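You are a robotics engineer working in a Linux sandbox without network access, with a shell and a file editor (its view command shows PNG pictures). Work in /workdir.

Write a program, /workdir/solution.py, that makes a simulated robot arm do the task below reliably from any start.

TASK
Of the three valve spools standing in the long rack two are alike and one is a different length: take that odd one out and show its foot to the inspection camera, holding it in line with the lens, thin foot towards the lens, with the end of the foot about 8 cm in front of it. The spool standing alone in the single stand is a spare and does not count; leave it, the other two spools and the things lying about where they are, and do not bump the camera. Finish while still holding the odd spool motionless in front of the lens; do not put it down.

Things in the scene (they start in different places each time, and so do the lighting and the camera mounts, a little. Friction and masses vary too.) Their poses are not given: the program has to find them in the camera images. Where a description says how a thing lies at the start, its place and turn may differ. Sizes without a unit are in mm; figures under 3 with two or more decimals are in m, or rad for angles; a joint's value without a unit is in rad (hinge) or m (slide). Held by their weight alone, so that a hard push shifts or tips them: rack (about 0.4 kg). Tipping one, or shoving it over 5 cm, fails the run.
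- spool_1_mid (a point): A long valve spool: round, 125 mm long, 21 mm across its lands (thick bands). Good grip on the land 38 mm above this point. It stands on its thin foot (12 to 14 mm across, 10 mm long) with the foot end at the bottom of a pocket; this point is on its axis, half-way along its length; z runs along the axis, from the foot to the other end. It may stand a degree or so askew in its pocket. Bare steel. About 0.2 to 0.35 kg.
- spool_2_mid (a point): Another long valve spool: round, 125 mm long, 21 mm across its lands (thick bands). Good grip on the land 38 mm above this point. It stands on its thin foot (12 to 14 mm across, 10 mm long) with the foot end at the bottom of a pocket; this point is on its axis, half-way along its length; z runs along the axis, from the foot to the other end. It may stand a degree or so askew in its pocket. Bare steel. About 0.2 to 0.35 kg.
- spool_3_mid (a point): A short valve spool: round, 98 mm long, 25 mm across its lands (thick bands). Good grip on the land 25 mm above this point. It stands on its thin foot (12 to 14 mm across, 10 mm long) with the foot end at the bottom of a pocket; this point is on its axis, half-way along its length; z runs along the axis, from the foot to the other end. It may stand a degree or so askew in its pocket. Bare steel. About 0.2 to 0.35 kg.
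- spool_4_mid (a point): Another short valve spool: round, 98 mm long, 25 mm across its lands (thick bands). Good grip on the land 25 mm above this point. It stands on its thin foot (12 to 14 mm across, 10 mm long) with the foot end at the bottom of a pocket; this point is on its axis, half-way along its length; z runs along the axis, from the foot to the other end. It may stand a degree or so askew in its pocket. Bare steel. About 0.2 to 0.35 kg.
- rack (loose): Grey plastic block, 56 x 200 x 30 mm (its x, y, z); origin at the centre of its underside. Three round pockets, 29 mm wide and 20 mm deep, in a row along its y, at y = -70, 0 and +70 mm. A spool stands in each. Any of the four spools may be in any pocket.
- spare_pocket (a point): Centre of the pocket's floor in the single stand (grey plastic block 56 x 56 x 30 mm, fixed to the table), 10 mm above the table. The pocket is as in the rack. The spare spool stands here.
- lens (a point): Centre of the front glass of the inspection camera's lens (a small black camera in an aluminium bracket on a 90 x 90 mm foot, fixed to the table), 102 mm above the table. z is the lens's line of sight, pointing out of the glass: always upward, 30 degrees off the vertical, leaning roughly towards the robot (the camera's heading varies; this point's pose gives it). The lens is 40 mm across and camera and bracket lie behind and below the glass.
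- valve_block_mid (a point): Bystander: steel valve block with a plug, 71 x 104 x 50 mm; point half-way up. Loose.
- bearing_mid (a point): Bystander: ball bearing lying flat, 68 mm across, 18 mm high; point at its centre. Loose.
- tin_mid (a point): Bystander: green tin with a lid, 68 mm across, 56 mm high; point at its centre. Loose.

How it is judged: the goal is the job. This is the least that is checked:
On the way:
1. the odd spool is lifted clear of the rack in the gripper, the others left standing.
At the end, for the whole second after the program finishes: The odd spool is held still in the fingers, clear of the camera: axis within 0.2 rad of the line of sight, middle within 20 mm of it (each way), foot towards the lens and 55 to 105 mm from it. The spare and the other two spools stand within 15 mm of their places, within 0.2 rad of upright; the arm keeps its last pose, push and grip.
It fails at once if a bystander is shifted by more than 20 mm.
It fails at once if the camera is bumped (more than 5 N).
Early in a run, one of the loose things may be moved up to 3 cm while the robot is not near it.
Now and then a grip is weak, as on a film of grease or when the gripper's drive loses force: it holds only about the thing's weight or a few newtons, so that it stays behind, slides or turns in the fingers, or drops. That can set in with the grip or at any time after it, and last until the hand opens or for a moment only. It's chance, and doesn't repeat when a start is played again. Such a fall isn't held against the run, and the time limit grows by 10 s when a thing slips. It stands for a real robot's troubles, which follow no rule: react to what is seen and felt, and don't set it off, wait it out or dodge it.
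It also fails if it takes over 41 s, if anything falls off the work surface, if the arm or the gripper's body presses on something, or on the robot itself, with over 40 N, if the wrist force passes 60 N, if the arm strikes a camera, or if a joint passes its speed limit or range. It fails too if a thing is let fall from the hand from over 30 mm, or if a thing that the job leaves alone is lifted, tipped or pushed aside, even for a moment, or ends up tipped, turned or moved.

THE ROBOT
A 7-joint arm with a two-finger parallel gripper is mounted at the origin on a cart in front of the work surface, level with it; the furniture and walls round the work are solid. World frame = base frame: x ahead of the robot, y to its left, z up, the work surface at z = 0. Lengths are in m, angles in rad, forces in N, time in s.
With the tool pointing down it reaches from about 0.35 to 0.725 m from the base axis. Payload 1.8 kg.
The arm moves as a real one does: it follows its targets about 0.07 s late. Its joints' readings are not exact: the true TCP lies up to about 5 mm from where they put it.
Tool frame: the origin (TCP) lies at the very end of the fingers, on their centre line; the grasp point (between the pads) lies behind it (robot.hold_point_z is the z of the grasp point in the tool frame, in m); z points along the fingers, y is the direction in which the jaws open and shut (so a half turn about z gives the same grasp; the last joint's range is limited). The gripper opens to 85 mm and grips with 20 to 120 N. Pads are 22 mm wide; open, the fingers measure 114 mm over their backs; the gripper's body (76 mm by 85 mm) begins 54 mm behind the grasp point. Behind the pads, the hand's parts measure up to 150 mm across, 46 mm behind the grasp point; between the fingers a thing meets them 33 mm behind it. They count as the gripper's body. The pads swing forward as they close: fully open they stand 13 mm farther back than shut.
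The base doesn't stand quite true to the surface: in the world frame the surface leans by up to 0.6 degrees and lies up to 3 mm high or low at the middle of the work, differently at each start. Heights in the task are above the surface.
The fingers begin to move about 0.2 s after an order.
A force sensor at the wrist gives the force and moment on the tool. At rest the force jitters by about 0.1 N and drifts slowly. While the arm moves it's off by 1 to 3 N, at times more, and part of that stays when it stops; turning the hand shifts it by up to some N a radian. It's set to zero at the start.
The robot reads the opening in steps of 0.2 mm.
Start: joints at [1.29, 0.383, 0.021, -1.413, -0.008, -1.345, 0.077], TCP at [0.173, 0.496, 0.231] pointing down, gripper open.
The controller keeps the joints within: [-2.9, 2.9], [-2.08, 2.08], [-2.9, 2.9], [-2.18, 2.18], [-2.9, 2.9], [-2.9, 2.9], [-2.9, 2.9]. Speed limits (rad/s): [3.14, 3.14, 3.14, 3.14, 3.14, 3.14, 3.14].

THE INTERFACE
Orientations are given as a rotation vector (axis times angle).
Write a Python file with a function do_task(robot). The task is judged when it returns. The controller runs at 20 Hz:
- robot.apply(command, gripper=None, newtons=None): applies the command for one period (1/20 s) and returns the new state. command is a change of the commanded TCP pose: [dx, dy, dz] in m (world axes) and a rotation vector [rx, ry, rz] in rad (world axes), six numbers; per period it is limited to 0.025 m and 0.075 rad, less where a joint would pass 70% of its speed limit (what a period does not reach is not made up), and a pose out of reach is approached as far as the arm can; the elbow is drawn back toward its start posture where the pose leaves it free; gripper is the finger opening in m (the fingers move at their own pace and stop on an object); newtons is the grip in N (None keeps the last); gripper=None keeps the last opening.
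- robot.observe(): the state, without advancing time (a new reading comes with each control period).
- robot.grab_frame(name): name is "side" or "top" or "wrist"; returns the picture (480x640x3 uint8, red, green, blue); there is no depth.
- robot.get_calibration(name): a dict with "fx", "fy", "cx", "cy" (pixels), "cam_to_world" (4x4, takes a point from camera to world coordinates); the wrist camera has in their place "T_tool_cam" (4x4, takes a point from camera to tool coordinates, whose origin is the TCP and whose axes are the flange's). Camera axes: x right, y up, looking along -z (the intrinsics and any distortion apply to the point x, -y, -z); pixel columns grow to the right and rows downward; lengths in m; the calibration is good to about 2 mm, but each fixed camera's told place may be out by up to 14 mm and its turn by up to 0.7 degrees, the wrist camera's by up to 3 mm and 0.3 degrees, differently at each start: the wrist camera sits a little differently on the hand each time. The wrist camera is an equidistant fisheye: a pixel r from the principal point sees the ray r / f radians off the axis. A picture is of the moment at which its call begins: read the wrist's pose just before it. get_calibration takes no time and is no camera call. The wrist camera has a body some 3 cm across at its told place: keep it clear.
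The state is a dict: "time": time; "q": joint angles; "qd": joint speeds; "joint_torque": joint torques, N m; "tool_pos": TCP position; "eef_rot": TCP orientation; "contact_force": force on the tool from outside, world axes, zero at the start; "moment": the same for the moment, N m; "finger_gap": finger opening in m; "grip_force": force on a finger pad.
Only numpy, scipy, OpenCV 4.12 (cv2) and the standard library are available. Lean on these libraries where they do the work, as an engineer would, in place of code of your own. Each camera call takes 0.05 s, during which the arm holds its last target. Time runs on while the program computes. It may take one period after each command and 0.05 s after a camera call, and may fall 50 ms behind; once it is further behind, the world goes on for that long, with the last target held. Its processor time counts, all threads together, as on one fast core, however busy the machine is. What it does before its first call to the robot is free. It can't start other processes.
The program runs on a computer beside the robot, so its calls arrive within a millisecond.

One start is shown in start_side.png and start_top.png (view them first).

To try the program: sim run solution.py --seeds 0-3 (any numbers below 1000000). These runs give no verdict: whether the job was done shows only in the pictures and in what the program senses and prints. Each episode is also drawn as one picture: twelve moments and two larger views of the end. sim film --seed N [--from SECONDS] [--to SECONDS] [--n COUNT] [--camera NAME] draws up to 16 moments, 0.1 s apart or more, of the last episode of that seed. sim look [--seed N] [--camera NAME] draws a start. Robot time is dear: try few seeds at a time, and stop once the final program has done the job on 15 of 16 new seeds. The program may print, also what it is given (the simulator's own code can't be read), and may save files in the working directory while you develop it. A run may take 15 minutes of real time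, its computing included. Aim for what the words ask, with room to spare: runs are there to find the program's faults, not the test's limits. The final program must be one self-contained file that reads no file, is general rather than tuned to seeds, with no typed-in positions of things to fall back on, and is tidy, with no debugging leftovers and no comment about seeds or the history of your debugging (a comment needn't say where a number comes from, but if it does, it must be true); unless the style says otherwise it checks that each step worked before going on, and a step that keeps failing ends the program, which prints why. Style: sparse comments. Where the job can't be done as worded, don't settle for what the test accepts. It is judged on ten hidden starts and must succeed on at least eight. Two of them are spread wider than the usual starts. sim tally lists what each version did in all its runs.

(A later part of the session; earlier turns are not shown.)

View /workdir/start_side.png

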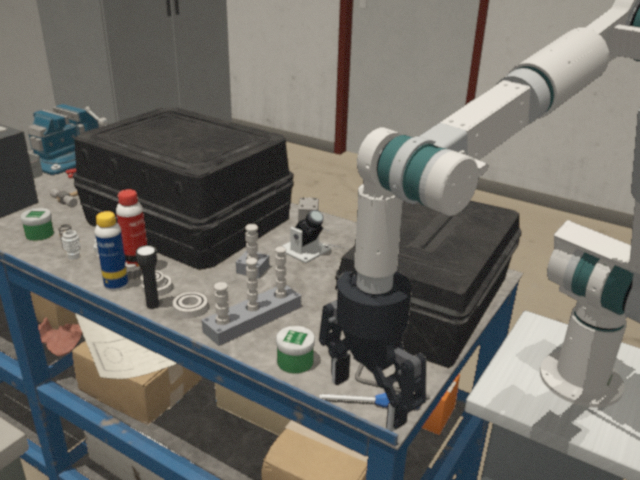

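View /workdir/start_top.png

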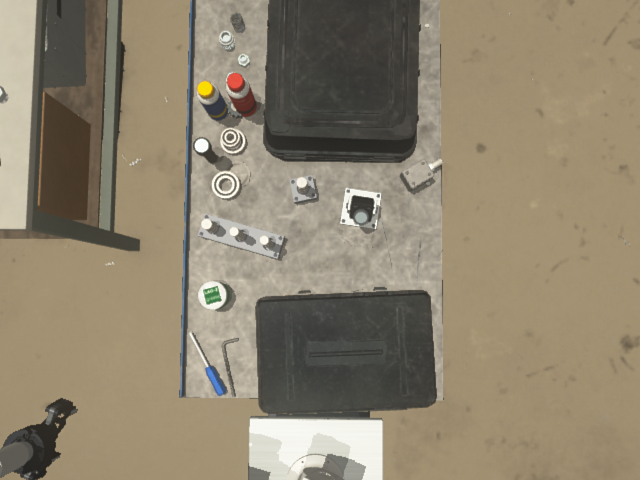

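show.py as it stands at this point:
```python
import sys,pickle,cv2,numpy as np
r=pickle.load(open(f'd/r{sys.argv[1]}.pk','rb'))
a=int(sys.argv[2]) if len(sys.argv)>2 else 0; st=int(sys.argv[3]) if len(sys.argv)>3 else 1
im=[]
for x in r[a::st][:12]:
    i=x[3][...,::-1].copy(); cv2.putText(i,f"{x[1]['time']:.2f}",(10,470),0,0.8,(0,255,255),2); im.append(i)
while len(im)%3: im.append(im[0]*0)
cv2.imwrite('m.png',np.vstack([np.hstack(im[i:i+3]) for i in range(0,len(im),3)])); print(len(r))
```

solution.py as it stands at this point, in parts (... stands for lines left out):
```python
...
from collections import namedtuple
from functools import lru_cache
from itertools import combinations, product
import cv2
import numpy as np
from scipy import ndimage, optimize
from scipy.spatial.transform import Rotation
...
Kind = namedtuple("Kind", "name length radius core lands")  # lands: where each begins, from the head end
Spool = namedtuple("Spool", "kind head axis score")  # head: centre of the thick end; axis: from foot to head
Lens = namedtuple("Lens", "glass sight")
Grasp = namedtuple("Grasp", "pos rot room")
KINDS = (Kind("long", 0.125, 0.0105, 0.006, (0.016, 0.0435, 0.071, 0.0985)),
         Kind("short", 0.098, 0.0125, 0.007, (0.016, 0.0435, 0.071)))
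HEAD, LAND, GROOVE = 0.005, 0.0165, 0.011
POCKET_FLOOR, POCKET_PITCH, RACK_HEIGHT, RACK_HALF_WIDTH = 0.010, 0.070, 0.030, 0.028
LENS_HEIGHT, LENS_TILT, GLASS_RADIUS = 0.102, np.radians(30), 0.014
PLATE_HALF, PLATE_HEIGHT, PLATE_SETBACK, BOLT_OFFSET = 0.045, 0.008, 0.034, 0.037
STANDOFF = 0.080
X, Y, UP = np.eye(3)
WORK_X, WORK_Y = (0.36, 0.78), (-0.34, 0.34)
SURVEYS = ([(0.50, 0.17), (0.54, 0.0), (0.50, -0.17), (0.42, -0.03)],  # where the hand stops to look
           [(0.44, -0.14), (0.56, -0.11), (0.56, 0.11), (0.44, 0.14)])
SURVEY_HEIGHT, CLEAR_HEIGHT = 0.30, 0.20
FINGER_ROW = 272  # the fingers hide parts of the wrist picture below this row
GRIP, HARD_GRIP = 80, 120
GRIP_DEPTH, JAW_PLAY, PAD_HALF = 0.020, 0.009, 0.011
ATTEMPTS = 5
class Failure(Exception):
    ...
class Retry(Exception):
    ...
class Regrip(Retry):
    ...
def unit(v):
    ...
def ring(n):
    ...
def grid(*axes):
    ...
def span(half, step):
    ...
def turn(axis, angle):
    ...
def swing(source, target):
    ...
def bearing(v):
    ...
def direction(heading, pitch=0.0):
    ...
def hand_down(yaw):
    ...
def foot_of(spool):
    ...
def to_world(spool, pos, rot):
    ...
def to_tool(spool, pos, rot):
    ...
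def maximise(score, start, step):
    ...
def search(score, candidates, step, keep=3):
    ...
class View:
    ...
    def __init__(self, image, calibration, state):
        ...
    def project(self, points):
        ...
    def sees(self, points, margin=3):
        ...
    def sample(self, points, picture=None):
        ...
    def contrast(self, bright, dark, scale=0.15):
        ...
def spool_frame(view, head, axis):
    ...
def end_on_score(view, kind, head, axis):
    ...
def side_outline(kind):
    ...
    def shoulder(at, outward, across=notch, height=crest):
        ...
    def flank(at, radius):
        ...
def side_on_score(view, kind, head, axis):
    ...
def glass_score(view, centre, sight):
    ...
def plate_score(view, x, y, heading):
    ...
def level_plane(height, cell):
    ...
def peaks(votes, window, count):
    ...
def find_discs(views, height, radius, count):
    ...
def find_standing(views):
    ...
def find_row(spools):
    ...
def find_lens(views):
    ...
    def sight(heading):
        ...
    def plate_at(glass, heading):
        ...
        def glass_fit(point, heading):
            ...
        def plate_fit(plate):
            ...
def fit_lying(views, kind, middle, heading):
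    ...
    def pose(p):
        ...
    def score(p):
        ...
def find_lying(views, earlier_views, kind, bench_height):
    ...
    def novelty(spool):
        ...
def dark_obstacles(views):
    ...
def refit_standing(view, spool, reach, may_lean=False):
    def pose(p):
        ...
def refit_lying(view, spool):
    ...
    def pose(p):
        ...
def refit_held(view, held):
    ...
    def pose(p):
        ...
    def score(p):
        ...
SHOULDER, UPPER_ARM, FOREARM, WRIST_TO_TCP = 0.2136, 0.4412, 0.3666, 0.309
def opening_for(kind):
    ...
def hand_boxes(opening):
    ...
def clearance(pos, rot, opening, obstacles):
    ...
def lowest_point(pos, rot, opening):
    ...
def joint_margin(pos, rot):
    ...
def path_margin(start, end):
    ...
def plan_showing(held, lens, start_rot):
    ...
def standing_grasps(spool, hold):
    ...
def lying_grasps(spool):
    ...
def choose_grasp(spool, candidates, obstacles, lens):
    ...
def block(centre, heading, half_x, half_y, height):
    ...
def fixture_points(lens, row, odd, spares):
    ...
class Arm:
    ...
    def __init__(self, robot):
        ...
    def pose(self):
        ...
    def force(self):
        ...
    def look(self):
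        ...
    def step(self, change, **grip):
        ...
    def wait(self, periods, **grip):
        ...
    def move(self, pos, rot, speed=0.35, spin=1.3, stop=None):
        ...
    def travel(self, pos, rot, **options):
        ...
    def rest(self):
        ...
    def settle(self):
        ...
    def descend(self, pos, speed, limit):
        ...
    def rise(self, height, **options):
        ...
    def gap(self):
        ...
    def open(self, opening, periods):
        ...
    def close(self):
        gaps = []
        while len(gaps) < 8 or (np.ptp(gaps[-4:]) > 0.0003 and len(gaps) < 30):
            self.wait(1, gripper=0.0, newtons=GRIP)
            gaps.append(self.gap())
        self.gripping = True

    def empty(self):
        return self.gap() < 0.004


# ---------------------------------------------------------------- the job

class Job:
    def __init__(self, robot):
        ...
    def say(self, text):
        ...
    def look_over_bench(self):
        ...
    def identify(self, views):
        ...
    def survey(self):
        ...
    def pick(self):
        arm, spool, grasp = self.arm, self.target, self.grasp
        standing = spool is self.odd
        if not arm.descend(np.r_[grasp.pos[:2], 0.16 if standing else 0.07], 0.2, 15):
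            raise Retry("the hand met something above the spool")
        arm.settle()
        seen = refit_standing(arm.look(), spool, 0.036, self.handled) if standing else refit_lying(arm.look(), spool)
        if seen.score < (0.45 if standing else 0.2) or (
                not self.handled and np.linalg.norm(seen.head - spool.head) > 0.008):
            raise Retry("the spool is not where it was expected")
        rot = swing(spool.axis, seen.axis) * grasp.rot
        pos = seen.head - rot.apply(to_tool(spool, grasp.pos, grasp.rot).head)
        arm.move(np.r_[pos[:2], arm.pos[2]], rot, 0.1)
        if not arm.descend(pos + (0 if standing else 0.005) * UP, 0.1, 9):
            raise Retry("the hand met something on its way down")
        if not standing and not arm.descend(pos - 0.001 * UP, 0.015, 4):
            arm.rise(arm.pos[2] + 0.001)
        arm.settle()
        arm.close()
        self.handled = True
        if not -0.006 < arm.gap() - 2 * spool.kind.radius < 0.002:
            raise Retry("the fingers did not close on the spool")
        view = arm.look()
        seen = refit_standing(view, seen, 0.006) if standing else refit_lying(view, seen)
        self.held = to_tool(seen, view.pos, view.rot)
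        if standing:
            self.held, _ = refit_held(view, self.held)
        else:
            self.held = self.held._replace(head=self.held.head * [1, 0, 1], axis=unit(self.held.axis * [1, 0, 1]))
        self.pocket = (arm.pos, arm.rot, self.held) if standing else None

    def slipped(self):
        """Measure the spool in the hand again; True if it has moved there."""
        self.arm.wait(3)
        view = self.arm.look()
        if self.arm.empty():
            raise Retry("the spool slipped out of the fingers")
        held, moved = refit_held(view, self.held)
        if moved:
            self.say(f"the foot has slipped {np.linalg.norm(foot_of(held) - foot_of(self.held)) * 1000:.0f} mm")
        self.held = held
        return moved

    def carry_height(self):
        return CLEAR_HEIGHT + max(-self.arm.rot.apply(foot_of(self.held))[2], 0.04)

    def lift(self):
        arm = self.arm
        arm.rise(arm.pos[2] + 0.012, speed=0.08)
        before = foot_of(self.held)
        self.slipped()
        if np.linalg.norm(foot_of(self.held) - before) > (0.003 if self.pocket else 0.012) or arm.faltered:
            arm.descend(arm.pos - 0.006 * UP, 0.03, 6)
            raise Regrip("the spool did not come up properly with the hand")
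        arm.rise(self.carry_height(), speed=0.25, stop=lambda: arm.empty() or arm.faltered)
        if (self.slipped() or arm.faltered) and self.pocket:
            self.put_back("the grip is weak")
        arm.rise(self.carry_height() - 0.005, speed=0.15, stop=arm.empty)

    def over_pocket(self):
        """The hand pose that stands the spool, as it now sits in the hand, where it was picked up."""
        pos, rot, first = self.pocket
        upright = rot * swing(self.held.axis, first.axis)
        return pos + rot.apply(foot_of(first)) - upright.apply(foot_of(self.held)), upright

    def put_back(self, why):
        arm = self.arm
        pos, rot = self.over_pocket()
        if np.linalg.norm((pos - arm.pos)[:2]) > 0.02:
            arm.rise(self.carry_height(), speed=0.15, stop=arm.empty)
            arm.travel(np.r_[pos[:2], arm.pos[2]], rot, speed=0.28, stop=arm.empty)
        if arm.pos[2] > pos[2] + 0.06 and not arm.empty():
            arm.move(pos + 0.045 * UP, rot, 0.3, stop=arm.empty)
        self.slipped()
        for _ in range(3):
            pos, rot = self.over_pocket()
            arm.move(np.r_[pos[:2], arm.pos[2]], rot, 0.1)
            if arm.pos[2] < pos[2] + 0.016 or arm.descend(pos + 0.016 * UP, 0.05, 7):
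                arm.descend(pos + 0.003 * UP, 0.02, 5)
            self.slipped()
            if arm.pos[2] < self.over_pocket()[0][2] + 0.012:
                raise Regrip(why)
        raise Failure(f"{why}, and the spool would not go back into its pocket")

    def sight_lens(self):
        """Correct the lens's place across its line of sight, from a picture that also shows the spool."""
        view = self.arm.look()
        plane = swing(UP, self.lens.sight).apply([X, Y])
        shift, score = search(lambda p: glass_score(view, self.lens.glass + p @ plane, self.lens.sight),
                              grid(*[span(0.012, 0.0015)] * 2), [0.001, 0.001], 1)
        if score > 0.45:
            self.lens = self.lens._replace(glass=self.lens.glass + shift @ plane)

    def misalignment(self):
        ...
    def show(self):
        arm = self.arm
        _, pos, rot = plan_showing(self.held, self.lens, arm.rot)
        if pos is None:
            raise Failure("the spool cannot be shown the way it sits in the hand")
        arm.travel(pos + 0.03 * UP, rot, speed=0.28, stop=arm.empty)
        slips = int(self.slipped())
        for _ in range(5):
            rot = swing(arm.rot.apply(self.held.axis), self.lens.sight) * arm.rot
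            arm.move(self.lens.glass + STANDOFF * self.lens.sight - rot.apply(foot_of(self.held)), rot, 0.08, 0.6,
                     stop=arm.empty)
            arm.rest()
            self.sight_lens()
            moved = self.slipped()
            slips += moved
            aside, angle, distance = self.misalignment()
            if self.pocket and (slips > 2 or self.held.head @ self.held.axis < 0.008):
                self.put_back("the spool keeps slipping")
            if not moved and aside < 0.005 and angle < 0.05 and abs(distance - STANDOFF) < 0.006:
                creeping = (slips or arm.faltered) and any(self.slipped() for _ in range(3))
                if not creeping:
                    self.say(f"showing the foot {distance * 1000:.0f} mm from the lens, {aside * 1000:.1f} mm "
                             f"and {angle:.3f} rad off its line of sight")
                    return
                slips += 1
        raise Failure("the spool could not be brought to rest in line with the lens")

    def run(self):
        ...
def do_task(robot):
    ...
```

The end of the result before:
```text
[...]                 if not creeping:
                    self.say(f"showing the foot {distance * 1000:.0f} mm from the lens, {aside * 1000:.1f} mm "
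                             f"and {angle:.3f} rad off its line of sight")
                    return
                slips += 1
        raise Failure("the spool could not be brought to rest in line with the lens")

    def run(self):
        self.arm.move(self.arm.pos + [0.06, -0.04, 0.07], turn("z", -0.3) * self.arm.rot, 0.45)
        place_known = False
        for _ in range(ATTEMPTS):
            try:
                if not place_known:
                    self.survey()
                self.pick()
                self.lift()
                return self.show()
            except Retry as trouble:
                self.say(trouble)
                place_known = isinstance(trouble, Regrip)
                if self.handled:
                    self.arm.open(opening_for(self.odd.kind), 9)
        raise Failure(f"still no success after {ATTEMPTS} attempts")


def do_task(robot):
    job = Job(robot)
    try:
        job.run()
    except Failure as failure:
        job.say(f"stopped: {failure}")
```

```bash
cd /workdir; python3 - <<'E'
import pickle,numpy as np
np.set_printoptions(precision=1,suppress=True,linewidth=150)
l=pickle.load(open('/workdir/d/l81880.pk','rb'))
for u,s in l:
  if 20.7<s['time']<24.2: print(round(s['time'],2),u[:3]*1000,s['tool_pos']*1000,s['contact_force'],round(s['finger_gap']*1000,1),round(s['grip_force']))
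E
python3 show.py 81880 9; sim film --seed 3 --from 22.4 --to 25.4 --n 16 --camera wrist
```

View /workdir/pics/film_37_12.png

```text
20.73 [0. 0. 0.] [544.2 -42.3  68.3] [-0.  -0.   0.1] 42.9 0
20.78 [0. 0. 0.] [544.2 -42.3  68.3] [ 0.1 -0.2 -0. ] 42.9 0
20.83 [0. 0. 0.] [544.2 -42.4  68.3] [ 0.1 -0.  -0.2] 42.9 0
20.88 [0. 0. 0.] [544.2 -42.4  68.3] [ 0.3  0.3 -0.2] 42.9 0
20.93 [0. 0. 0.] [544.2 -42.4  68.3] [ 0.2 -0.1  0.1] 42.9 0
20.98 [0. 0. 0.] [544.2 -42.4  68.3] [ 0.3  0.1 -0. ] 42.9 0
21.03 [0. 0. 0.] [544.2 -42.4  68.3] [0.4 0.2 0.1] 42.9 0
21.08 [0. 0. 0.] [544.1 -42.4  68.3] [ 0.1  0.1 -0. ] 42.9 0
21.13 [0. 0. 0.] [544.1 -42.4  68.3] [ 0.3  0.1 -0. ] 37.0 0
21.18 [0. 0. 0.] [544.1 -42.4  68.3] [ 0.1  0.1 -0.4] 29.7 0
21.23 [0. 0. 0.] [544.5 -42.7  68.6] [1.1 0.1 2.5] 22.9 63
21.28 [0. 0. 0.] [544.4 -42.8  68.6] [0.4 0.2 4.6] 22.4 78
21.33 [0. 0. 0.] [544.4 -42.7  68.6] [0.3 0.2 4.3] 22.4 78
21.38 [0. 0. 0.] [544.4 -42.7  68.6] [0.4 0.2 4.1] 22.4 78
21.43 [0. 0. 0.] [544.6 -43.1  68.6] [1.2 0.  3.4] 22.4 79
21.63 [0.  0.  0.3] [544.5 -43.2  68.5] [ 0.9 -0.1  1.5] 23.1 48
21.68 [0.  0.  0.9] [544.5 -43.2  68.5] [ 1.1 -0.2  1.6] 23.1 48
21.73 [0.  0.  1.3] [544.  -43.2  68.5] [ 1.7 -0.2  1.6] 23.1 48
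21.78 [0.  0.  1.6] [542.9 -43.1  68.5] [1.  0.1 1.3] 23.1 48
21.83 [0.  0.  1.8] [542.2 -43.5  68.6] [ 2.3 -1.  -2. ] 23.1 47
21.88 [0.  0.  1.8] [540.6 -43.   69.3] [ 1.2  0.2 -2.1] 21.6 117
21.93 [0.  0.  1.6] [540.1 -43.2  70.8] [ 0.5 -0.1 -3.5] 21.6 118
21.98 [0.  0.  1.3] [540.3 -43.5  73. ] [ 0.1  0.1 -3.5] 21.6 118
22.03 [0.  0.  0.9] [540.9 -43.9  75.2] [ 0.1  0.  -3.4] 21.6 118
22.08 [0.  0.  0.3] [541.7 -43.9  77. ] [ 0.3 -0.1 -3.2] 21.6 118
22.13 [0. 0. 0.] [542.3 -43.8  78.1] [ 0.4 -0.1 -3.2] 21.6 118
22.18 [0. 0. 0.] [542.7 -43.5  78.7] [ 0.2 -0.1 -3.1] 21.6 118
22.23 [0. 0. 0.] [542.9 -43.1  79. ] [ 0.2  0.  -3.1] 21.6 118
22.42 [ 0.   0.  -0.1] [543.6 -42.2  79.8] [ 0.1  0.  -3. ] 21.6 118
22.47 [ 0.   0.  -0.4] [543.6 -42.   79.8] [ 0.1  0.1 -3.1] 21.6 118
22.52 [ 0.   0.  -0.6] [543.6 -41.7  79.8] [ 0.2 -0.  -3.3] 21.6 118
22.57 [ 0.   0.  -0.7] [543.9 -41.4  79.8] [-0.2  0.2 -3. ] 21.6 118
22.62 [ 0.   0.  -0.8] [544.6 -41.3  79.8] [ 0.4  0.  -3.1] 21.6 118
22.67 [ 0.   0.  -0.8] [545.2 -41.2  79.8] [ 0.2  0.  -2.9] 21.6 118
22.72 [ 0.   0.  -0.8] [545.8 -41.   79.8] [ 0.3  0.1 -3.1] 21.6 118
22.77 [ 0.   0.  -0.7] [546.5 -40.9  79.7] [ 0.5  0.2 -3.1] 21.6 118
22.82 [ 0.   0.  -0.6] [546.9 -40.9  79.1] [ 0.2 -0.2 -3.1] 21.6 118
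22.87 [ 0.   0.  -0.4] [546.8 -40.6  78.2] [ 0.3  0.3 -3.5] 21.6 118
22.92 [ 0.   0.  -0.1] [546.3 -40.5  77.1] [-0.2  0.4 -1.2] 21.6 118
22.97 [0. 0. 0.] [546.2 -40.6  77.1] [0.2 0.2 0.4] 21.6 118
23.02 [0. 0. 0.] [546.2 -40.7  77. ] [0.3 0.4 1.8] 21.6 118
23.07 [0. 0. 0.] [546.2 -40.8  76.9] [0.2 1.  3. ] 21.6 118
23.12 [0. 0. 0.] [546.2 -40.9  76.8] [0.2 1.  4.2] 21.6 118
23.17 [0. 0. 0.] [545.6 -41.8  75.9] [ 0.7  0.  -0.2] 27.5 0
23.22 [0. 0. 0.] [544.4 -42.5  75. ] [ 0.2 -0.1 -0.5] 34.8 0
23.27 [0. 0. 0.] [542.9 -43.2  74.6] [-0.   0.1 -0.2] 42.0 0
23.32 [0. 0. 0.] [542.7 -43.8  74.4] [0.5 0.  0.1] 42.9 0
23.37 [0. 0. 0.] [543.5 -44.2  74.3] [ 0.3 -0.2  0.1] 42.9 0
23.42 [-0.   0.   0.9] [544.3 -44.6  74.4] [0.6 0.  0.4] 42.9 0
23.47 [-0.   0.   2.4] [543.7 -44.6  74.3] [ 0.1  0.3 -0.3] 42.9 0
23.52 [-0.   0.   3.8] [542.3 -44.5  74.4] [ 0.7 -0.2 -0.8] 42.9 0
23.57 [-0.1  0.   5. ] [540.2 -43.9  76.3] [ 0.2  0.7 -1.6] 42.9 0
23.62 [-0.1  0.   5.9] [539.7 -44.3  81.2] [ 0.   0.2 -0.7] 42.9 0
23.67 [-0.1  0.1  6.6] [540.9 -44.5  87.8] [ 0.  -0.2 -0.6] 42.9 0
23.72 [-0.1  0.1  7.2] [542.2 -44.6  95.3] [ 0.5  0.1 -0.6] 42.9 0
23.77 [-0.1  0.1  7.5] [542.4 -44.5 102.9] [ 0.4 -0.1 -0.3] 42.9 0
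23.82 [-0.1  0.1  7.6] [542.5 -44.3 110.5] [ 0.4  0.6 -0. ] 42.9 0
23.87 [-0.1  0.1  7.5] [542.5 -43.9 118.2] [ 0.6  0.8 -0. ] 42.9 0
23.92 [-0.1  0.1  7.2] [542.5 -43.6 125.7] [0.4 0.7 0.2] 42.9 0
23.97 [-0.1  0.1  6.6] [542.5 -43.3 133. ] [0.4 0.1 0. ] 42.9 0
24.02 [-0.1  0.   5.9] [542.5 -43.  139.8] [0.8 0.5 0. ] 42.9 0
24.07 [-0.1  0.   5. ] [542.6 -42.8 145.9] [ 0.5  0.6 -0.3] 42.9 0
24.12 [-0.   0.   3.8] [542.7 -42.4 151.2] [ 0.   0.2 -0.1] 42.9 0
24.17 [-0.   0.   2.4] [542.9 -42.1 155.5] [ 0.4 -0.3  0.2] 42.9 0
18
picture: /workdir/pics/part_1_3.png
```

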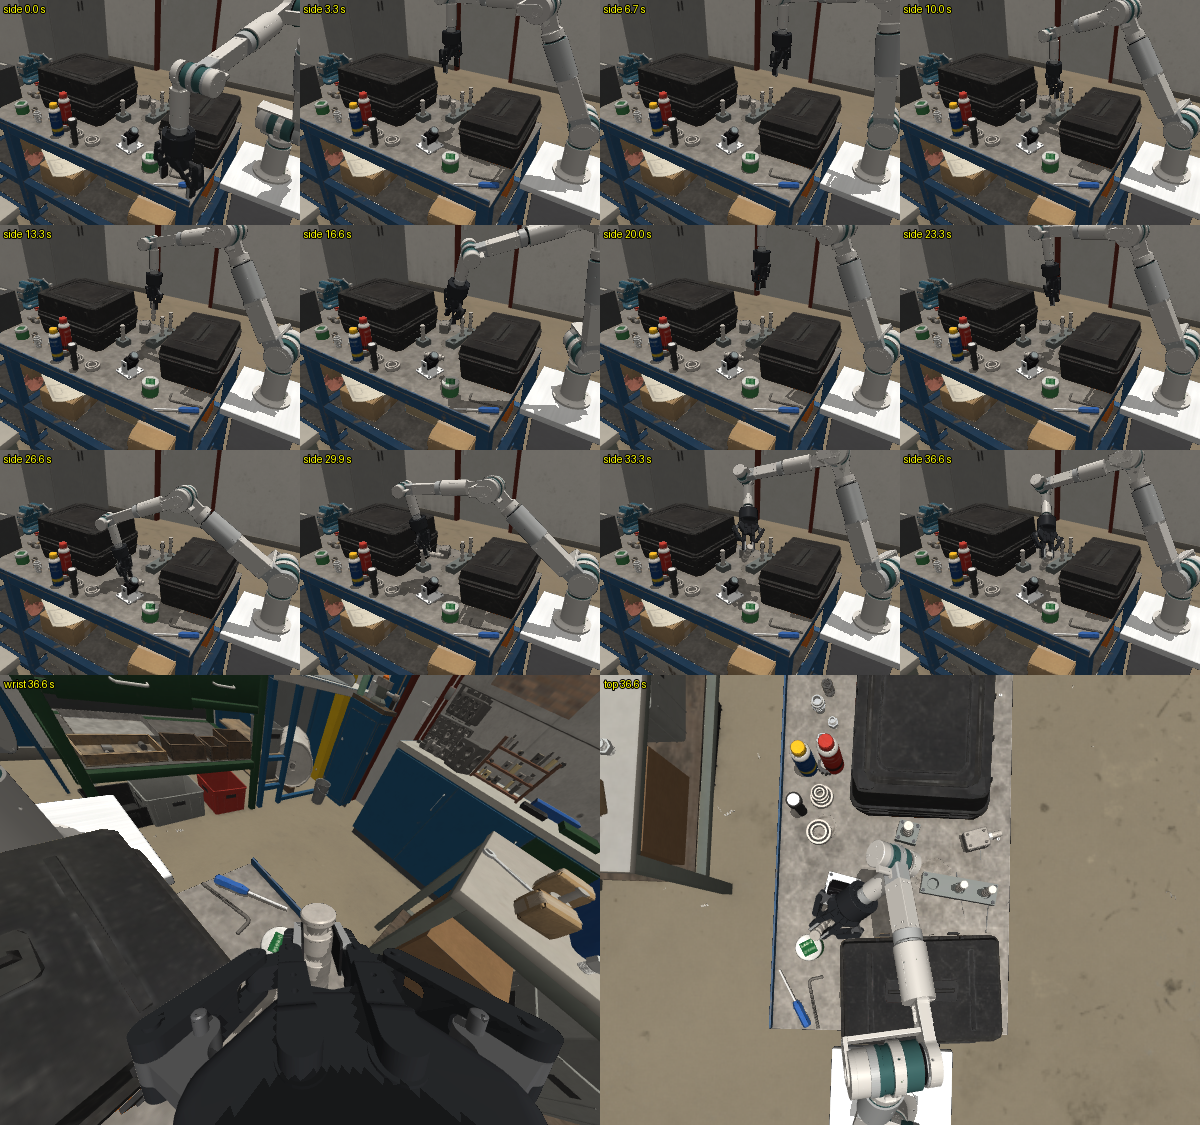

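```bash
cd /workdir; python3 - <<'E'
s=open('dbg.py').read()
def rep(a,b):
    global s
    assert s.count(a)==1,a
    s=s.replace(a,b)
rep('''    def empty(self):''','''    def firm(self):
        return self.robot.observe()["grip_force"] > 0.8 * (HARD_GRIP if self.faltered else GRIP)

    def empty(self):''')
rep('''        self.arm.wait(3)
        view = self.arm.look()
        if self.arm.empty''','''        self.arm.wait(3 if self.arm.firm() else 6)
        view = self.arm.look()
        if self.arm.empty''')
a=s.index("    def lift(self)"); b=s.index("    def over_pocket")
s=s[:a]+'''    def lift(self):
        arm = self.arm
        gripped = foot_of(self.held)
        arm.rise(arm.pos[2] + 0.0065, speed=0.04)  # the lowest land is still inside its pocket
        if self.slipped() or not arm.firm():
            raise Regrip("the spool did not come up properly with the hand")
        risen = arm.rise(self.carry_height(), speed=0.25, stop=lambda: not arm.firm())
        self.slipped()
        if self.pocket and (not arm.firm() or np.linalg.norm(foot_of(self.held) - gripped) > 0.012):
            if self.put_back():
                raise Regrip("the grip is weak")
            risen = False
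        if not risen or arm.pos[2] < self.carry_height() - 0.005:
            arm.rise(self.carry_height(), speed=0.2, stop=arm.empty)
            self.slipped()

'''+s[b:]
rep("    def put_back(self, why):\n",'''    def put_back(self):
        """Stand the spool in its pocket for a fresh grip; False if it will not go in."""
''')
a=s.index("        for _ in range(3):\n            pos, rot = self.over_pocket()"); b=s.index("    def sight_lens")
s=s[:a]+'''        for offset in [np.zeros(3), *(0.003 * ring(3))]:
            pos, rot = self.over_pocket()
            pos = pos + offset
            if offset.any():
                arm.rise(pos[2] + 0.015, speed=0.05)
            arm.move(np.r_[pos[:2], arm.pos[2]], rot, 0.1)
            if arm.pos[2] < pos[2] + 0.016 or arm.descend(pos + 0.016 * UP, 0.05, 7):
                arm.descend(pos + 0.002 * UP, 0.02, 5)
            self.slipped()
            if arm.pose()[0][2] < self.over_pocket()[0][2] + 0.006:
                return True
        return False

'''+s[b:]
rep('''                self.put_back("the spool keeps slipping")
''','''                if self.put_back():
                    raise Regrip("the spool keeps slipping")
                raise Failure("the spool keeps slipping and will not go back into its pocket")
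''')
rep('''        if seen.score < (0.45 if standing else 0.2) or (
                not self.handled and np.linalg.norm(seen.head - spool.head) > 0.008):
''','''        shifted = not self.handled and np.linalg.norm(seen.head - spool.head) > 0.008
        if shifted or seen.score < (0.4 if standing else 0.2):
''')
open('dbg.py','w').write(s)
open('solution.py','w').write(''.join(l for l in s.splitlines(True) if '#DBG' not in l))
E
mk(){ (cat dbg.py hook.txt; echo "MODE='$2'; WHEN='$3'"; cat inj.txt) > $1.py; }
mk i1 fake "dz>0.002"; mk i2 fake "dz>0.06"; sim run i1.py --seeds 3,15 | grep -v '^    \[('; sim run i2.py --seeds 3,16
```

```text
seed 3: ran (24.35 s, 1.9 s of it while the program computed)
  peaks (forces smoothed over 0.04 s; joint_speed as a share of its limit): {'wrist_N': 4.04, 'joint_speed': 0.41}
  printed:
      6.5 s  the odd spool is a short one, standing at [ 0.543 -0.04   0.107]; 20 mm of room for the hand
       close [ 0.0006 -0.001   0.    ] [0. 0. 1.] 0.643954797224565
    INJECT 12.4833
       held [ 0.0017 -0.0005 -0.0383] [-0.0002  0.0012 -1.    ] 0.7622883536598899 False 10
     13.0 s  the spool did not come up properly with the hand
       close [ 0.0012 -0.      0.    ] [ 0.0118 -0.      0.9999] 0.6466725306077437
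       held [ 0.0015 -0.0004 -0.0379] [ 0.0003  0.002  -1.    ] 0.7527671293778853 False 78.32476998853963
       held [ 0.0015 -0.0004 -0.0379] [ 0.0003  0.002  -1.    ] 0.6802959225394509 False 78.34371916926102
       held [ 0.0015 -0.0004 -0.0379] [ 0.0003  0.002  -1.    ] 0.7202788483012806 False 78.42827359570947
       lens [-0.0003 -0.0011] 0.8244833946228027
       held [ 0.0015 -0.0004 -0.0379] [ 0.0003  0.002  -1.    ] 0.6614734909751199 False 78.42147952709638
     23.1 s  showing the foot 80 mm from the lens, 0.2 mm and 0.000 rad off its line of sight
    saved 81880
seed 15: ran (24.02 s, 2.08 s of it while the program computed)
  peaks (forces smoothed over 0.04 s; joint_speed as a share of its limit): {'wrist_N': 3.21, 'joint_speed': 0.64}
  printed:
      6.6 s  the odd spool is a long one, standing at [0.597 0.109 0.134]; 23 mm of room for the hand
       close [-0.0001 -0.0004  0.    ] [0. 0. 1.] 0.6981616670435126
    INJECT 11.8917
       held [ 0.0002 -0.0039 -0.0381] [ 0.0009  0.004  -1.    ] 0.8310903053283691 False 10
     12.3 s  the spool did not come up properly with the hand
       close [-0.0006  0.0034  0.    ] [-0.0046  0.0272  0.9996] 0.5283949375152588
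       held [ 0.0004 -0.0039 -0.0381] [ 0.0014  0.0023 -1.    ] 0.9097911512201483 False 77.43319348082878
       held [ 0.0004 -0.0039 -0.0381] [ 0.0014  0.0023 -1.    ] 0.8884558528553356 False 77.46214152197354
       held [ 0.0004 -0.0039 -0.0381] [ 0.0014  0.0023 -1.    ] 0.8158187866210938 False 77.56535307154991
       lens [-0.0042 -0.0031] 0.575903594493866
       held [ 0.0004 -0.0039 -0.0381] [ 0.0014  0.0023 -1.    ] 0.809528957713734 False 77.56317783496343
       lens [ 0.0002 -0.0005] 0.7258936762809753
       held [ 0.0004 -0.0039 -0.0381] [ 0.0014  0.0023 -1.    ] 0.8163518905639648 False 77.56171025452204
     22.7 s  showing the foot 80 mm from the lens, 0.3 mm and 0.001 rad off its line of sight
    saved 36672
seed 3 drawn, picture: /workdir/pics/film_41_3.png
seed 15 drawn, picture: /workdir/pics/film_41_15.png
2 run
seed 3: ran (28.83 s, 2.08 s of it while the program computed)
  peaks (forces smoothed over 0.04 s; joint_speed as a share of its limit): {'wrist_N': 4.11, 'joint_speed': 0.41}
  printed:
      6.5 s  the odd spool is a short one, standing at [ 0.543 -0.04   0.107]; 20 mm of room for the hand
       close [ 0.0007 -0.0011  0.    ] [0. 0. 1.] 0.6355878006328236
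       held [ 0.0019 -0.0009 -0.0383] [-0.0002  0.0012 -1.    ] 0.7709587053819136 False 78.32153373921756
    INJECT 13.325
       held [ 0.0019 -0.0009 -0.0383] [-0.0002  0.0012 -1.    ] 0.6770554672588002 False 10
       held [ 0.0019 -0.0009 -0.0383] [-0.0002  0.0012 -1.    ] 0.7267074151472612 False 10
       held [ 0.0019 -0.0009 -0.0383] [-0.0002  0.0012 -1.    ] 0.70233154296875 False 10
     17.5 s  the grip is weak
       close [ 0.0008 -0.0011  0.    ] [ 0.0081 -0.0107  0.9999] 0.6606053872541948
       held [ 0.0014 -0.0002 -0.0379] [ 0.0001  0.0021 -1.    ] 0.742317026311701 False 78.32157630155052
       held [ 0.0014 -0.0002 -0.0379] [ 0.0001  0.0021 -1.    ] 0.6704787341031161 False 78.33366590635706
       held [ 0.0014 -0.0002 -0.0379] [ 0.0001  0.0021 -1.    ] 0.7234246080571954 False 78.40960155939683
       lens [-0.0005 -0.0011] 0.8240939974784851
       held [ 0.0014 -0.0002 -0.0379] [ 0.0001  0.0021 -1.    ] 0.6332506049763073 False 78.40304886929516
     27.5 s  showing the foot 80 mm from the lens, 0.3 mm and 0.000 rad off its line of sight
    saved 81880
seed 16: ran (25.51 s, 2.21 s of it while the program computed)
  peaks (forces smoothed over 0.04 s; joint_speed as a share of its limit): {'wrist_N': 4.26, 'joint_speed': 0.34}
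  printed:
      6.7 s  the odd spool is a short one, standing at [ 0.526 -0.112  0.114]; 20 mm of room for the hand
       close [0.0037 0.0008 0.    ] [0. 0. 1.] 0.8636618744243275
       held [-0.0007 -0.0013 -0.0391] [ 0.0002  0.0044 -1.    ] 0.8616251078518954 False 55.140081572608324
     13.4 s  the spool did not come up properly with the hand
    INJECT 14.3917
       close [0.0071 0.0022 0.    ] [0.0726 0.0219 0.9971] 0.6714124029332941
       held [ 0.0004 -0.0026 -0.0383] [ 0.0032  0.0013 -1.    ] 0.7856080748818137 False 78.24463199140155
       held [ 0.0004 -0.0026 -0.0383] [ 0.0032  0.0013 -1.    ] 0.7642063661055132 False 78.25147698749788
       held [ 0.0004 -0.0026 -0.0383] [ 0.0032  0.0013 -1.    ] 0.7407956556840376 False 78.2099192138412
       lens [0.004 0.002] 0.7243083119392395
       held [ 0.0004 -0.0026 -0.0383] [ 0.0032  0.0013 -1.    ] 0.77814967658303 False 78.20326008921711
       lens [-0.0002  0.    ] 0.7541045546531677
       held [ 0.0004 -0.0026 -0.0383] [ 0.0032  0.0013 -1.    ] 0.7812353480945934 False 78.21136383994144
     24.2 s  showing the foot 81 mm from the lens, 1.1 mm and 0.001 rad off its line of sight
    saved 13493
seed 3 drawn, picture: /workdir/pics/film_43_3.png
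seed 16 drawn, picture: /workdir/pics/film_43_16.png
2 run
```

```bash
cd /workdir; grep -n 'DBG\|print' solution.py; awk 'length>120' solution.py; python3 -m pyflakes solution.py 2>&1 | head; wc -l solution.py; sim run solution.py --seeds 100-107 | grep -v drawn; sim run solution.py --seeds 108-115 | grep -v drawn; ls pics | grep '_1[01][0-9].png'
```

```text
659:        print(f"{self.arm.robot.observe()['time']:5.1f} s  {text}")
868 solution.py
seed 100: ran (19.91 s, 1.71 s of it while the program computed)
  peaks (forces smoothed over 0.04 s; joint_speed as a share of its limit): {'wrist_N': 4.23, 'joint_speed': 0.53}
  printed:
      6.6 s  the odd spool is a short one, standing at [0.569 0.18  0.106]; 21 mm of room for the hand
     18.6 s  showing the foot 81 mm from the lens, 1.6 mm and 0.001 rad off its line of sight
seed 101: ran (18.37 s, 1.68 s of it while the program computed)
  peaks (forces smoothed over 0.04 s; joint_speed as a share of its limit): {'wrist_N': 3.97, 'joint_speed': 0.25}
  printed:
      6.5 s  the odd spool is a long one, standing at [ 0.521 -0.052  0.135]; 22 mm of room for the hand
     17.1 s  showing the foot 80 mm from the lens, 3.6 mm and 0.001 rad off its line of sight
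seed 102: ran (19.1 s, 1.6 s of it while the program computed)
  peaks (forces smoothed over 0.04 s; joint_speed as a share of its limit): {'wrist_N': 3.94, 'joint_speed': 0.33}
  printed:
      6.5 s  the odd spool is a short one, standing at [0.497 0.164 0.104]; 19 mm of room for the hand
     17.8 s  showing the foot 79 mm from the lens, 1.2 mm and 0.002 rad off its line of sight
seed 103: ran (18.37 s, 1.67 s of it while the program computed)
  peaks (forces smoothed over 0.04 s; joint_speed as a share of its limit): {'wrist_N': 3.49, 'joint_speed': 0.4}
  printed:
      6.5 s  the odd spool is a short one, standing at [ 0.557 -0.077  0.106]; 22 mm of room for the hand
     17.1 s  showing the foot 80 mm from the lens, 1.6 mm and 0.001 rad off its line of sight
seed 104: ran (18.19 s, 1.74 s of it while the program computed)
  peaks (forces smoothed over 0.04 s; joint_speed as a share of its limit): {'wrist_N': 4.09, 'joint_speed': 0.64}
  printed:
      6.6 s  the odd spool is a long one, standing at [0.559 0.117 0.135]; 21 mm of room for the hand
     16.9 s  showing the foot 80 mm from the lens, 2.4 mm and 0.001 rad off its line of sight
seed 105: ran (18.62 s, 1.47 s of it while the program computed)
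  peaks (forces smoothed over 0.04 s; joint_speed as a share of its limit): {'wrist_N': 4.21, 'joint_speed': 0.37}
  printed:
      6.4 s  the odd spool is a short one, standing at [ 0.569 -0.123  0.111]; 21 mm of room for the hand
     17.3 s  showing the foot 81 mm from the lens, 1.9 mm and 0.002 rad off its line of sight
seed 106: ran (19.21 s, 1.61 s of it while the program computed)
  peaks (forces smoothed over 0.04 s; joint_speed as a share of its limit): {'wrist_N': 4.34, 'joint_speed': 0.39}
  printed:
      6.5 s  the odd spool is a short one, standing at [0.559 0.147 0.11 ]; 20 mm of room for the hand
     17.9 s  showing the foot 79 mm from the lens, 0.9 mm and 0.001 rad off its line of sight
seed 107: ran (18.66 s, 1.66 s of it while the program computed)
  peaks (forces smoothed over 0.04 s; joint_speed as a share of its limit): {'wrist_N': 3.79, 'joint_speed': 0.37}
  printed:
      6.5 s  the odd spool is a short one, standing at [0.641 0.099 0.107]; 21 mm of room for the hand
     17.4 s  showing the foot 80 mm from the lens, 0.7 mm and 0.001 rad off its line of sight
8 run
seed 108: ran (19.2 s, 1.75 s of it while the program computed)
  peaks (forces smoothed over 0.04 s; joint_speed as a share of its limit): {'wrist_N': 3.2, 'joint_speed': 0.45}
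  printed:
      6.6 s  the odd spool is a short one, standing at [0.586 0.192 0.109]; 20 mm of room for the hand
     17.9 s  showing the foot 80 mm from the lens, 1.6 mm and 0.001 rad off its line of sight
seed 109: ran (19.51 s, 1.61 s of it while the program computed)
  peaks (forces smoothed over 0.04 s; joint_speed as a share of its limit): {'wrist_N': 3.9, 'joint_speed': 0.33}
  printed:
      6.5 s  the odd spool is a short one, standing at [0.536 0.246 0.107]; 21 mm of room for the hand
     18.2 s  showing the foot 80 mm from the lens, 1.7 mm and 0.004 rad off its line of sight
seed 110: ran (19.97 s, 2.23 s of it while the program computed)
  peaks (forces smoothed over 0.04 s; joint_speed as a share of its limit): {'wrist_N': 3.88, 'joint_speed': 0.52}
  printed:
      6.7 s  the odd spool is a long one, standing at [ 0.54  -0.217  0.137]; 21 mm of room for the hand
     18.7 s  showing the foot 81 mm from the lens, 2.7 mm and 0.003 rad off its line of sight
seed 111: ran (24.82 s, 1.82 s of it while the program computed)
  peaks (forces smoothed over 0.04 s; joint_speed as a share of its limit): {'wrist_N': 3.89, 'joint_speed': 0.52}
  printed:
      6.5 s  the odd spool is a short one, standing at [ 0.516 -0.231  0.112]; 18 mm of room for the hand
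     13.2 s  the spool did not come up properly with the hand
     23.5 s  showing the foot 80 mm from the lens, 4.9 mm and 0.003 rad off its line of sight
seed 112: ran (18.78 s, 1.53 s of it while the program computed)
  peaks (forces smoothed over 0.04 s; joint_speed as a share of its limit): {'wrist_N': 4.36, 'joint_speed': 0.33}
  printed:
      6.4 s  the odd spool is a short one, standing at [0.547 0.102 0.105]; 21 mm of room for the hand
     17.5 s  showing the foot 80 mm from the lens, 1.8 mm and 0.002 rad off its line of sight
seed 113: ran (18.77 s, 1.93 s of it while the program computed)
  peaks (forces smoothed over 0.04 s; joint_speed as a share of its limit): {'wrist_N': 3.5, 'joint_speed': 0.36}
  printed:
      6.5 s  the odd spool is a long one, standing at [0.559 0.101 0.137]; 23 mm of room for the hand
     17.5 s  showing the foot 80 mm from the lens, 3.6 mm and 0.001 rad off its line of sight
seed 114: ran (20.22 s, 1.88 s of it while the program computed)
  peaks (forces smoothed over 0.04 s; joint_speed as a share of its limit): {'wrist_N': 3.36, 'joint_speed': 0.25}
  printed:
      6.4 s  the odd spool is a long one, standing at [ 0.586 -0.155  0.134]; 23 mm of room for the hand
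     18.9 s  showing the foot 80 mm from the lens, 2.7 mm and 0.002 rad off its line of sight
seed 115: ran (18.59 s, 1.69 s of it while the program computed)
  peaks (forces smoothed over 0.04 s; joint_speed as a share of its limit): {'wrist_N': 4.23, 'joint_speed': 0.45}
  printed:
      6.6 s  the odd spool is a short one, standing at [0.573 0.069 0.104]; 21 mm of room for the hand
     17.3 s  showing the foot 80 mm from the lens, 2.3 mm and 0.001 rad off its line of sight
8 run
film_51_100.png
film_51_101.png
film_51_102.png
film_51_103.png
film_51_104.png
film_51_105.png
film_51_106.png
film_51_107.png
film_59_108.png
film_59_109.png
film_59_110.png
film_59_111.png
film_59_112.png
film_59_113.png
film_59_114.png
film_59_115.png
```

```bash
cd /workdir; python3 - <<'E'
import cv2,glob,numpy as np
fs=sorted(glob.glob('pics/film_5[19]_1??.png'),key=lambda f:f[-7:])
t=[]
for f in fs:
    i=cv2.imread(f); a=np.hstack([i[675+30:1125-90,130:470],i[675+60:1125-60,750:1050]]); cv2.putText(a,f[-7:-4],(5,320),0,.8,(0,255,255),2); t.append(a)
for n in (0,1):
    u=t[n*8:n*8+8]+[t[0]*0]
    cv2.imwrite(f'e{n}.png',np.vstack([np.hstack(u[i:i+3]) for i in (0,3,6)]))
E
sim tally | tail -30
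```

View /workdir/e0.png

View /workdir/e1.png

```text
versions 1-4: 9 runs
version 5, dev.py: 3 runs, on seeds 3-5; peak wrist force 5 N, highest fall 143 mm, largest shift of a thing to be left alone 0 mm
version 6, dev.py: 4 runs, on seeds 3,5-7; peak wrist force 5 N, highest fall 4 mm, largest shift of a thing to be left alone 1 mm
version 7, dev.py: 8 runs, on seeds 10-17; peak wrist force 4 N, highest fall 0 mm, largest shift of a thing to be left alone 2 mm
version 8, i1.py: 4 runs, on seeds 10-13; peak wrist force 6 N, highest fall 164 mm, largest shift of a thing to be left alone 2 mm
version 9, i2.py: 1 runs, on seeds 14; peak wrist force 4 N, highest fall 1 mm, largest shift of a thing to be left alone 3 mm
version 10, i3.py: 2 runs, on seeds 15-16; peak wrist force 4 N, highest fall 0 mm, largest shift of a thing to be left alone 0 mm
version 11, i1.py: 4 runs, on seeds 12-15; peak wrist force 6 N, highest fall 173 mm, largest shift of a thing to be left alone 2 mm
version 12, i1.py: 2 runs, on seeds 10,12; peak wrist force 4 N, highest fall 158 mm, largest shift of a thing to be left alone 2 mm
version 13, i2.py: 2 runs, on seeds 3,13; peak wrist force 4 N, highest fall 20 mm, largest shift of a thing to be left alone 4 mm
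version 14, i1.py: 2 runs, on seeds 3,15; peak wrist force 4 N, highest fall 2 mm, largest shift of a thing to be left alone 3 mm
version 15, i2.py: 2 runs, on seeds 3,16; peak wrist force 4 N, highest fall 3 mm, largest shift of a thing to be left alone 3 mm
version 16, solution.py as it stands: 16 runs, on seeds 100-115; peak wrist force 4 N, highest fall 3 mm, largest shift of a thing to be left alone 1 mm
```

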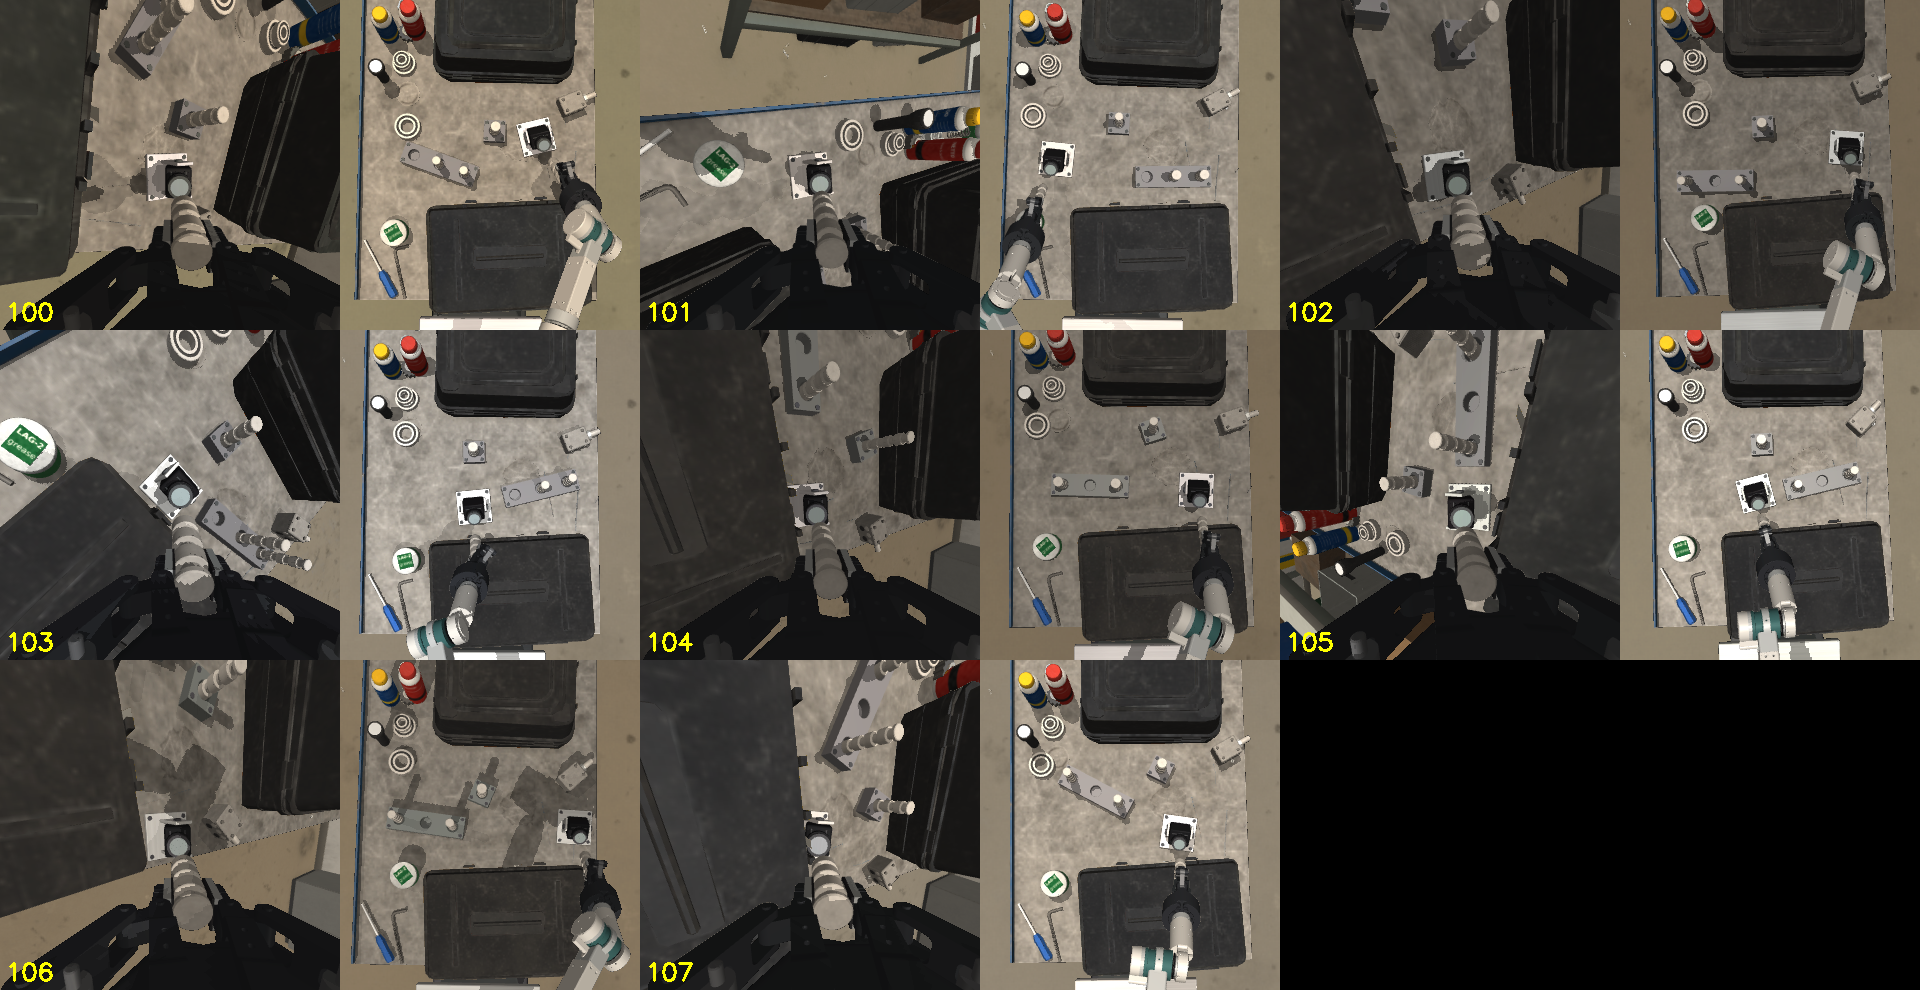

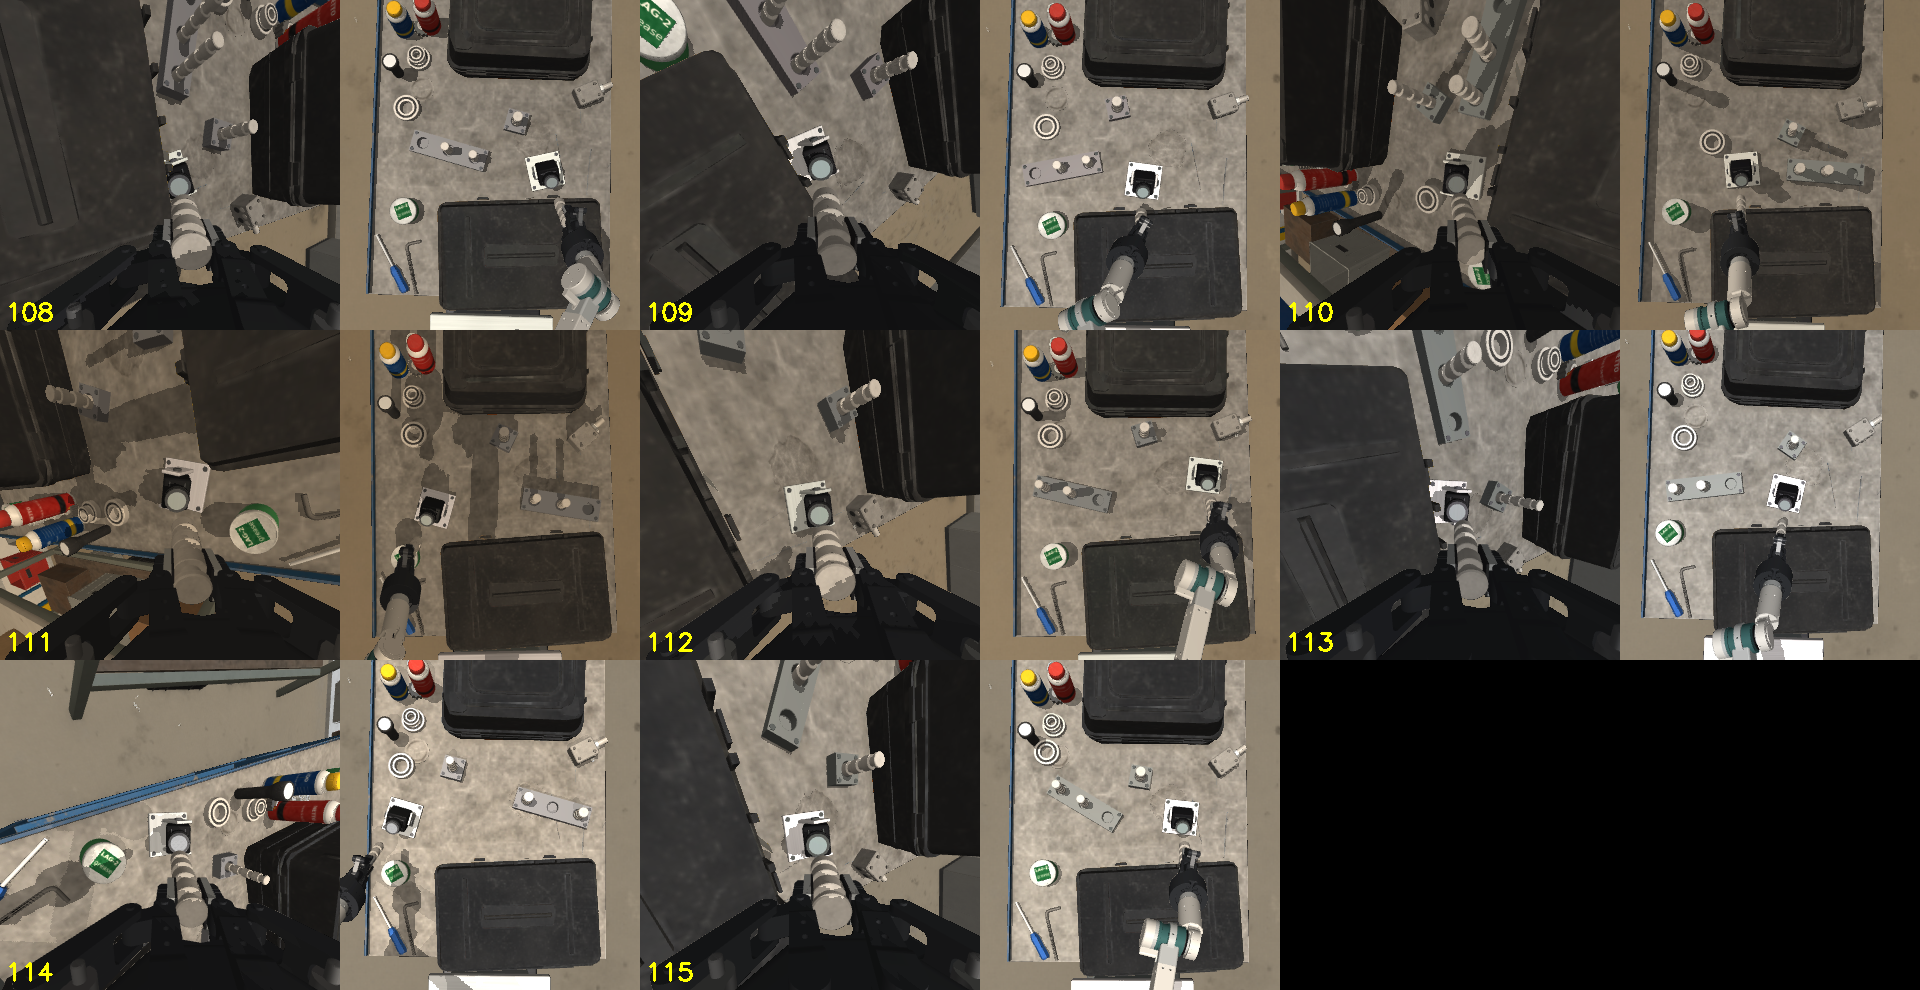

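```bash
cd /workdir; rm -rf d __pycache__ dbg.py dev.py i?.py off*.py t.py t2.py tl.py fk.py prof.py probe.py show.py *.txt m*.png e?.png; ls; sim tally | tail -1
```

```text
pics
solution.py
start_side.png
start_top.png
version 16, solution.py as it stands: 16 runs, on seeds 100-115; peak wrist force 4 N, highest fall 3 mm, largest shift of a thing to be left alone 1 mm
```

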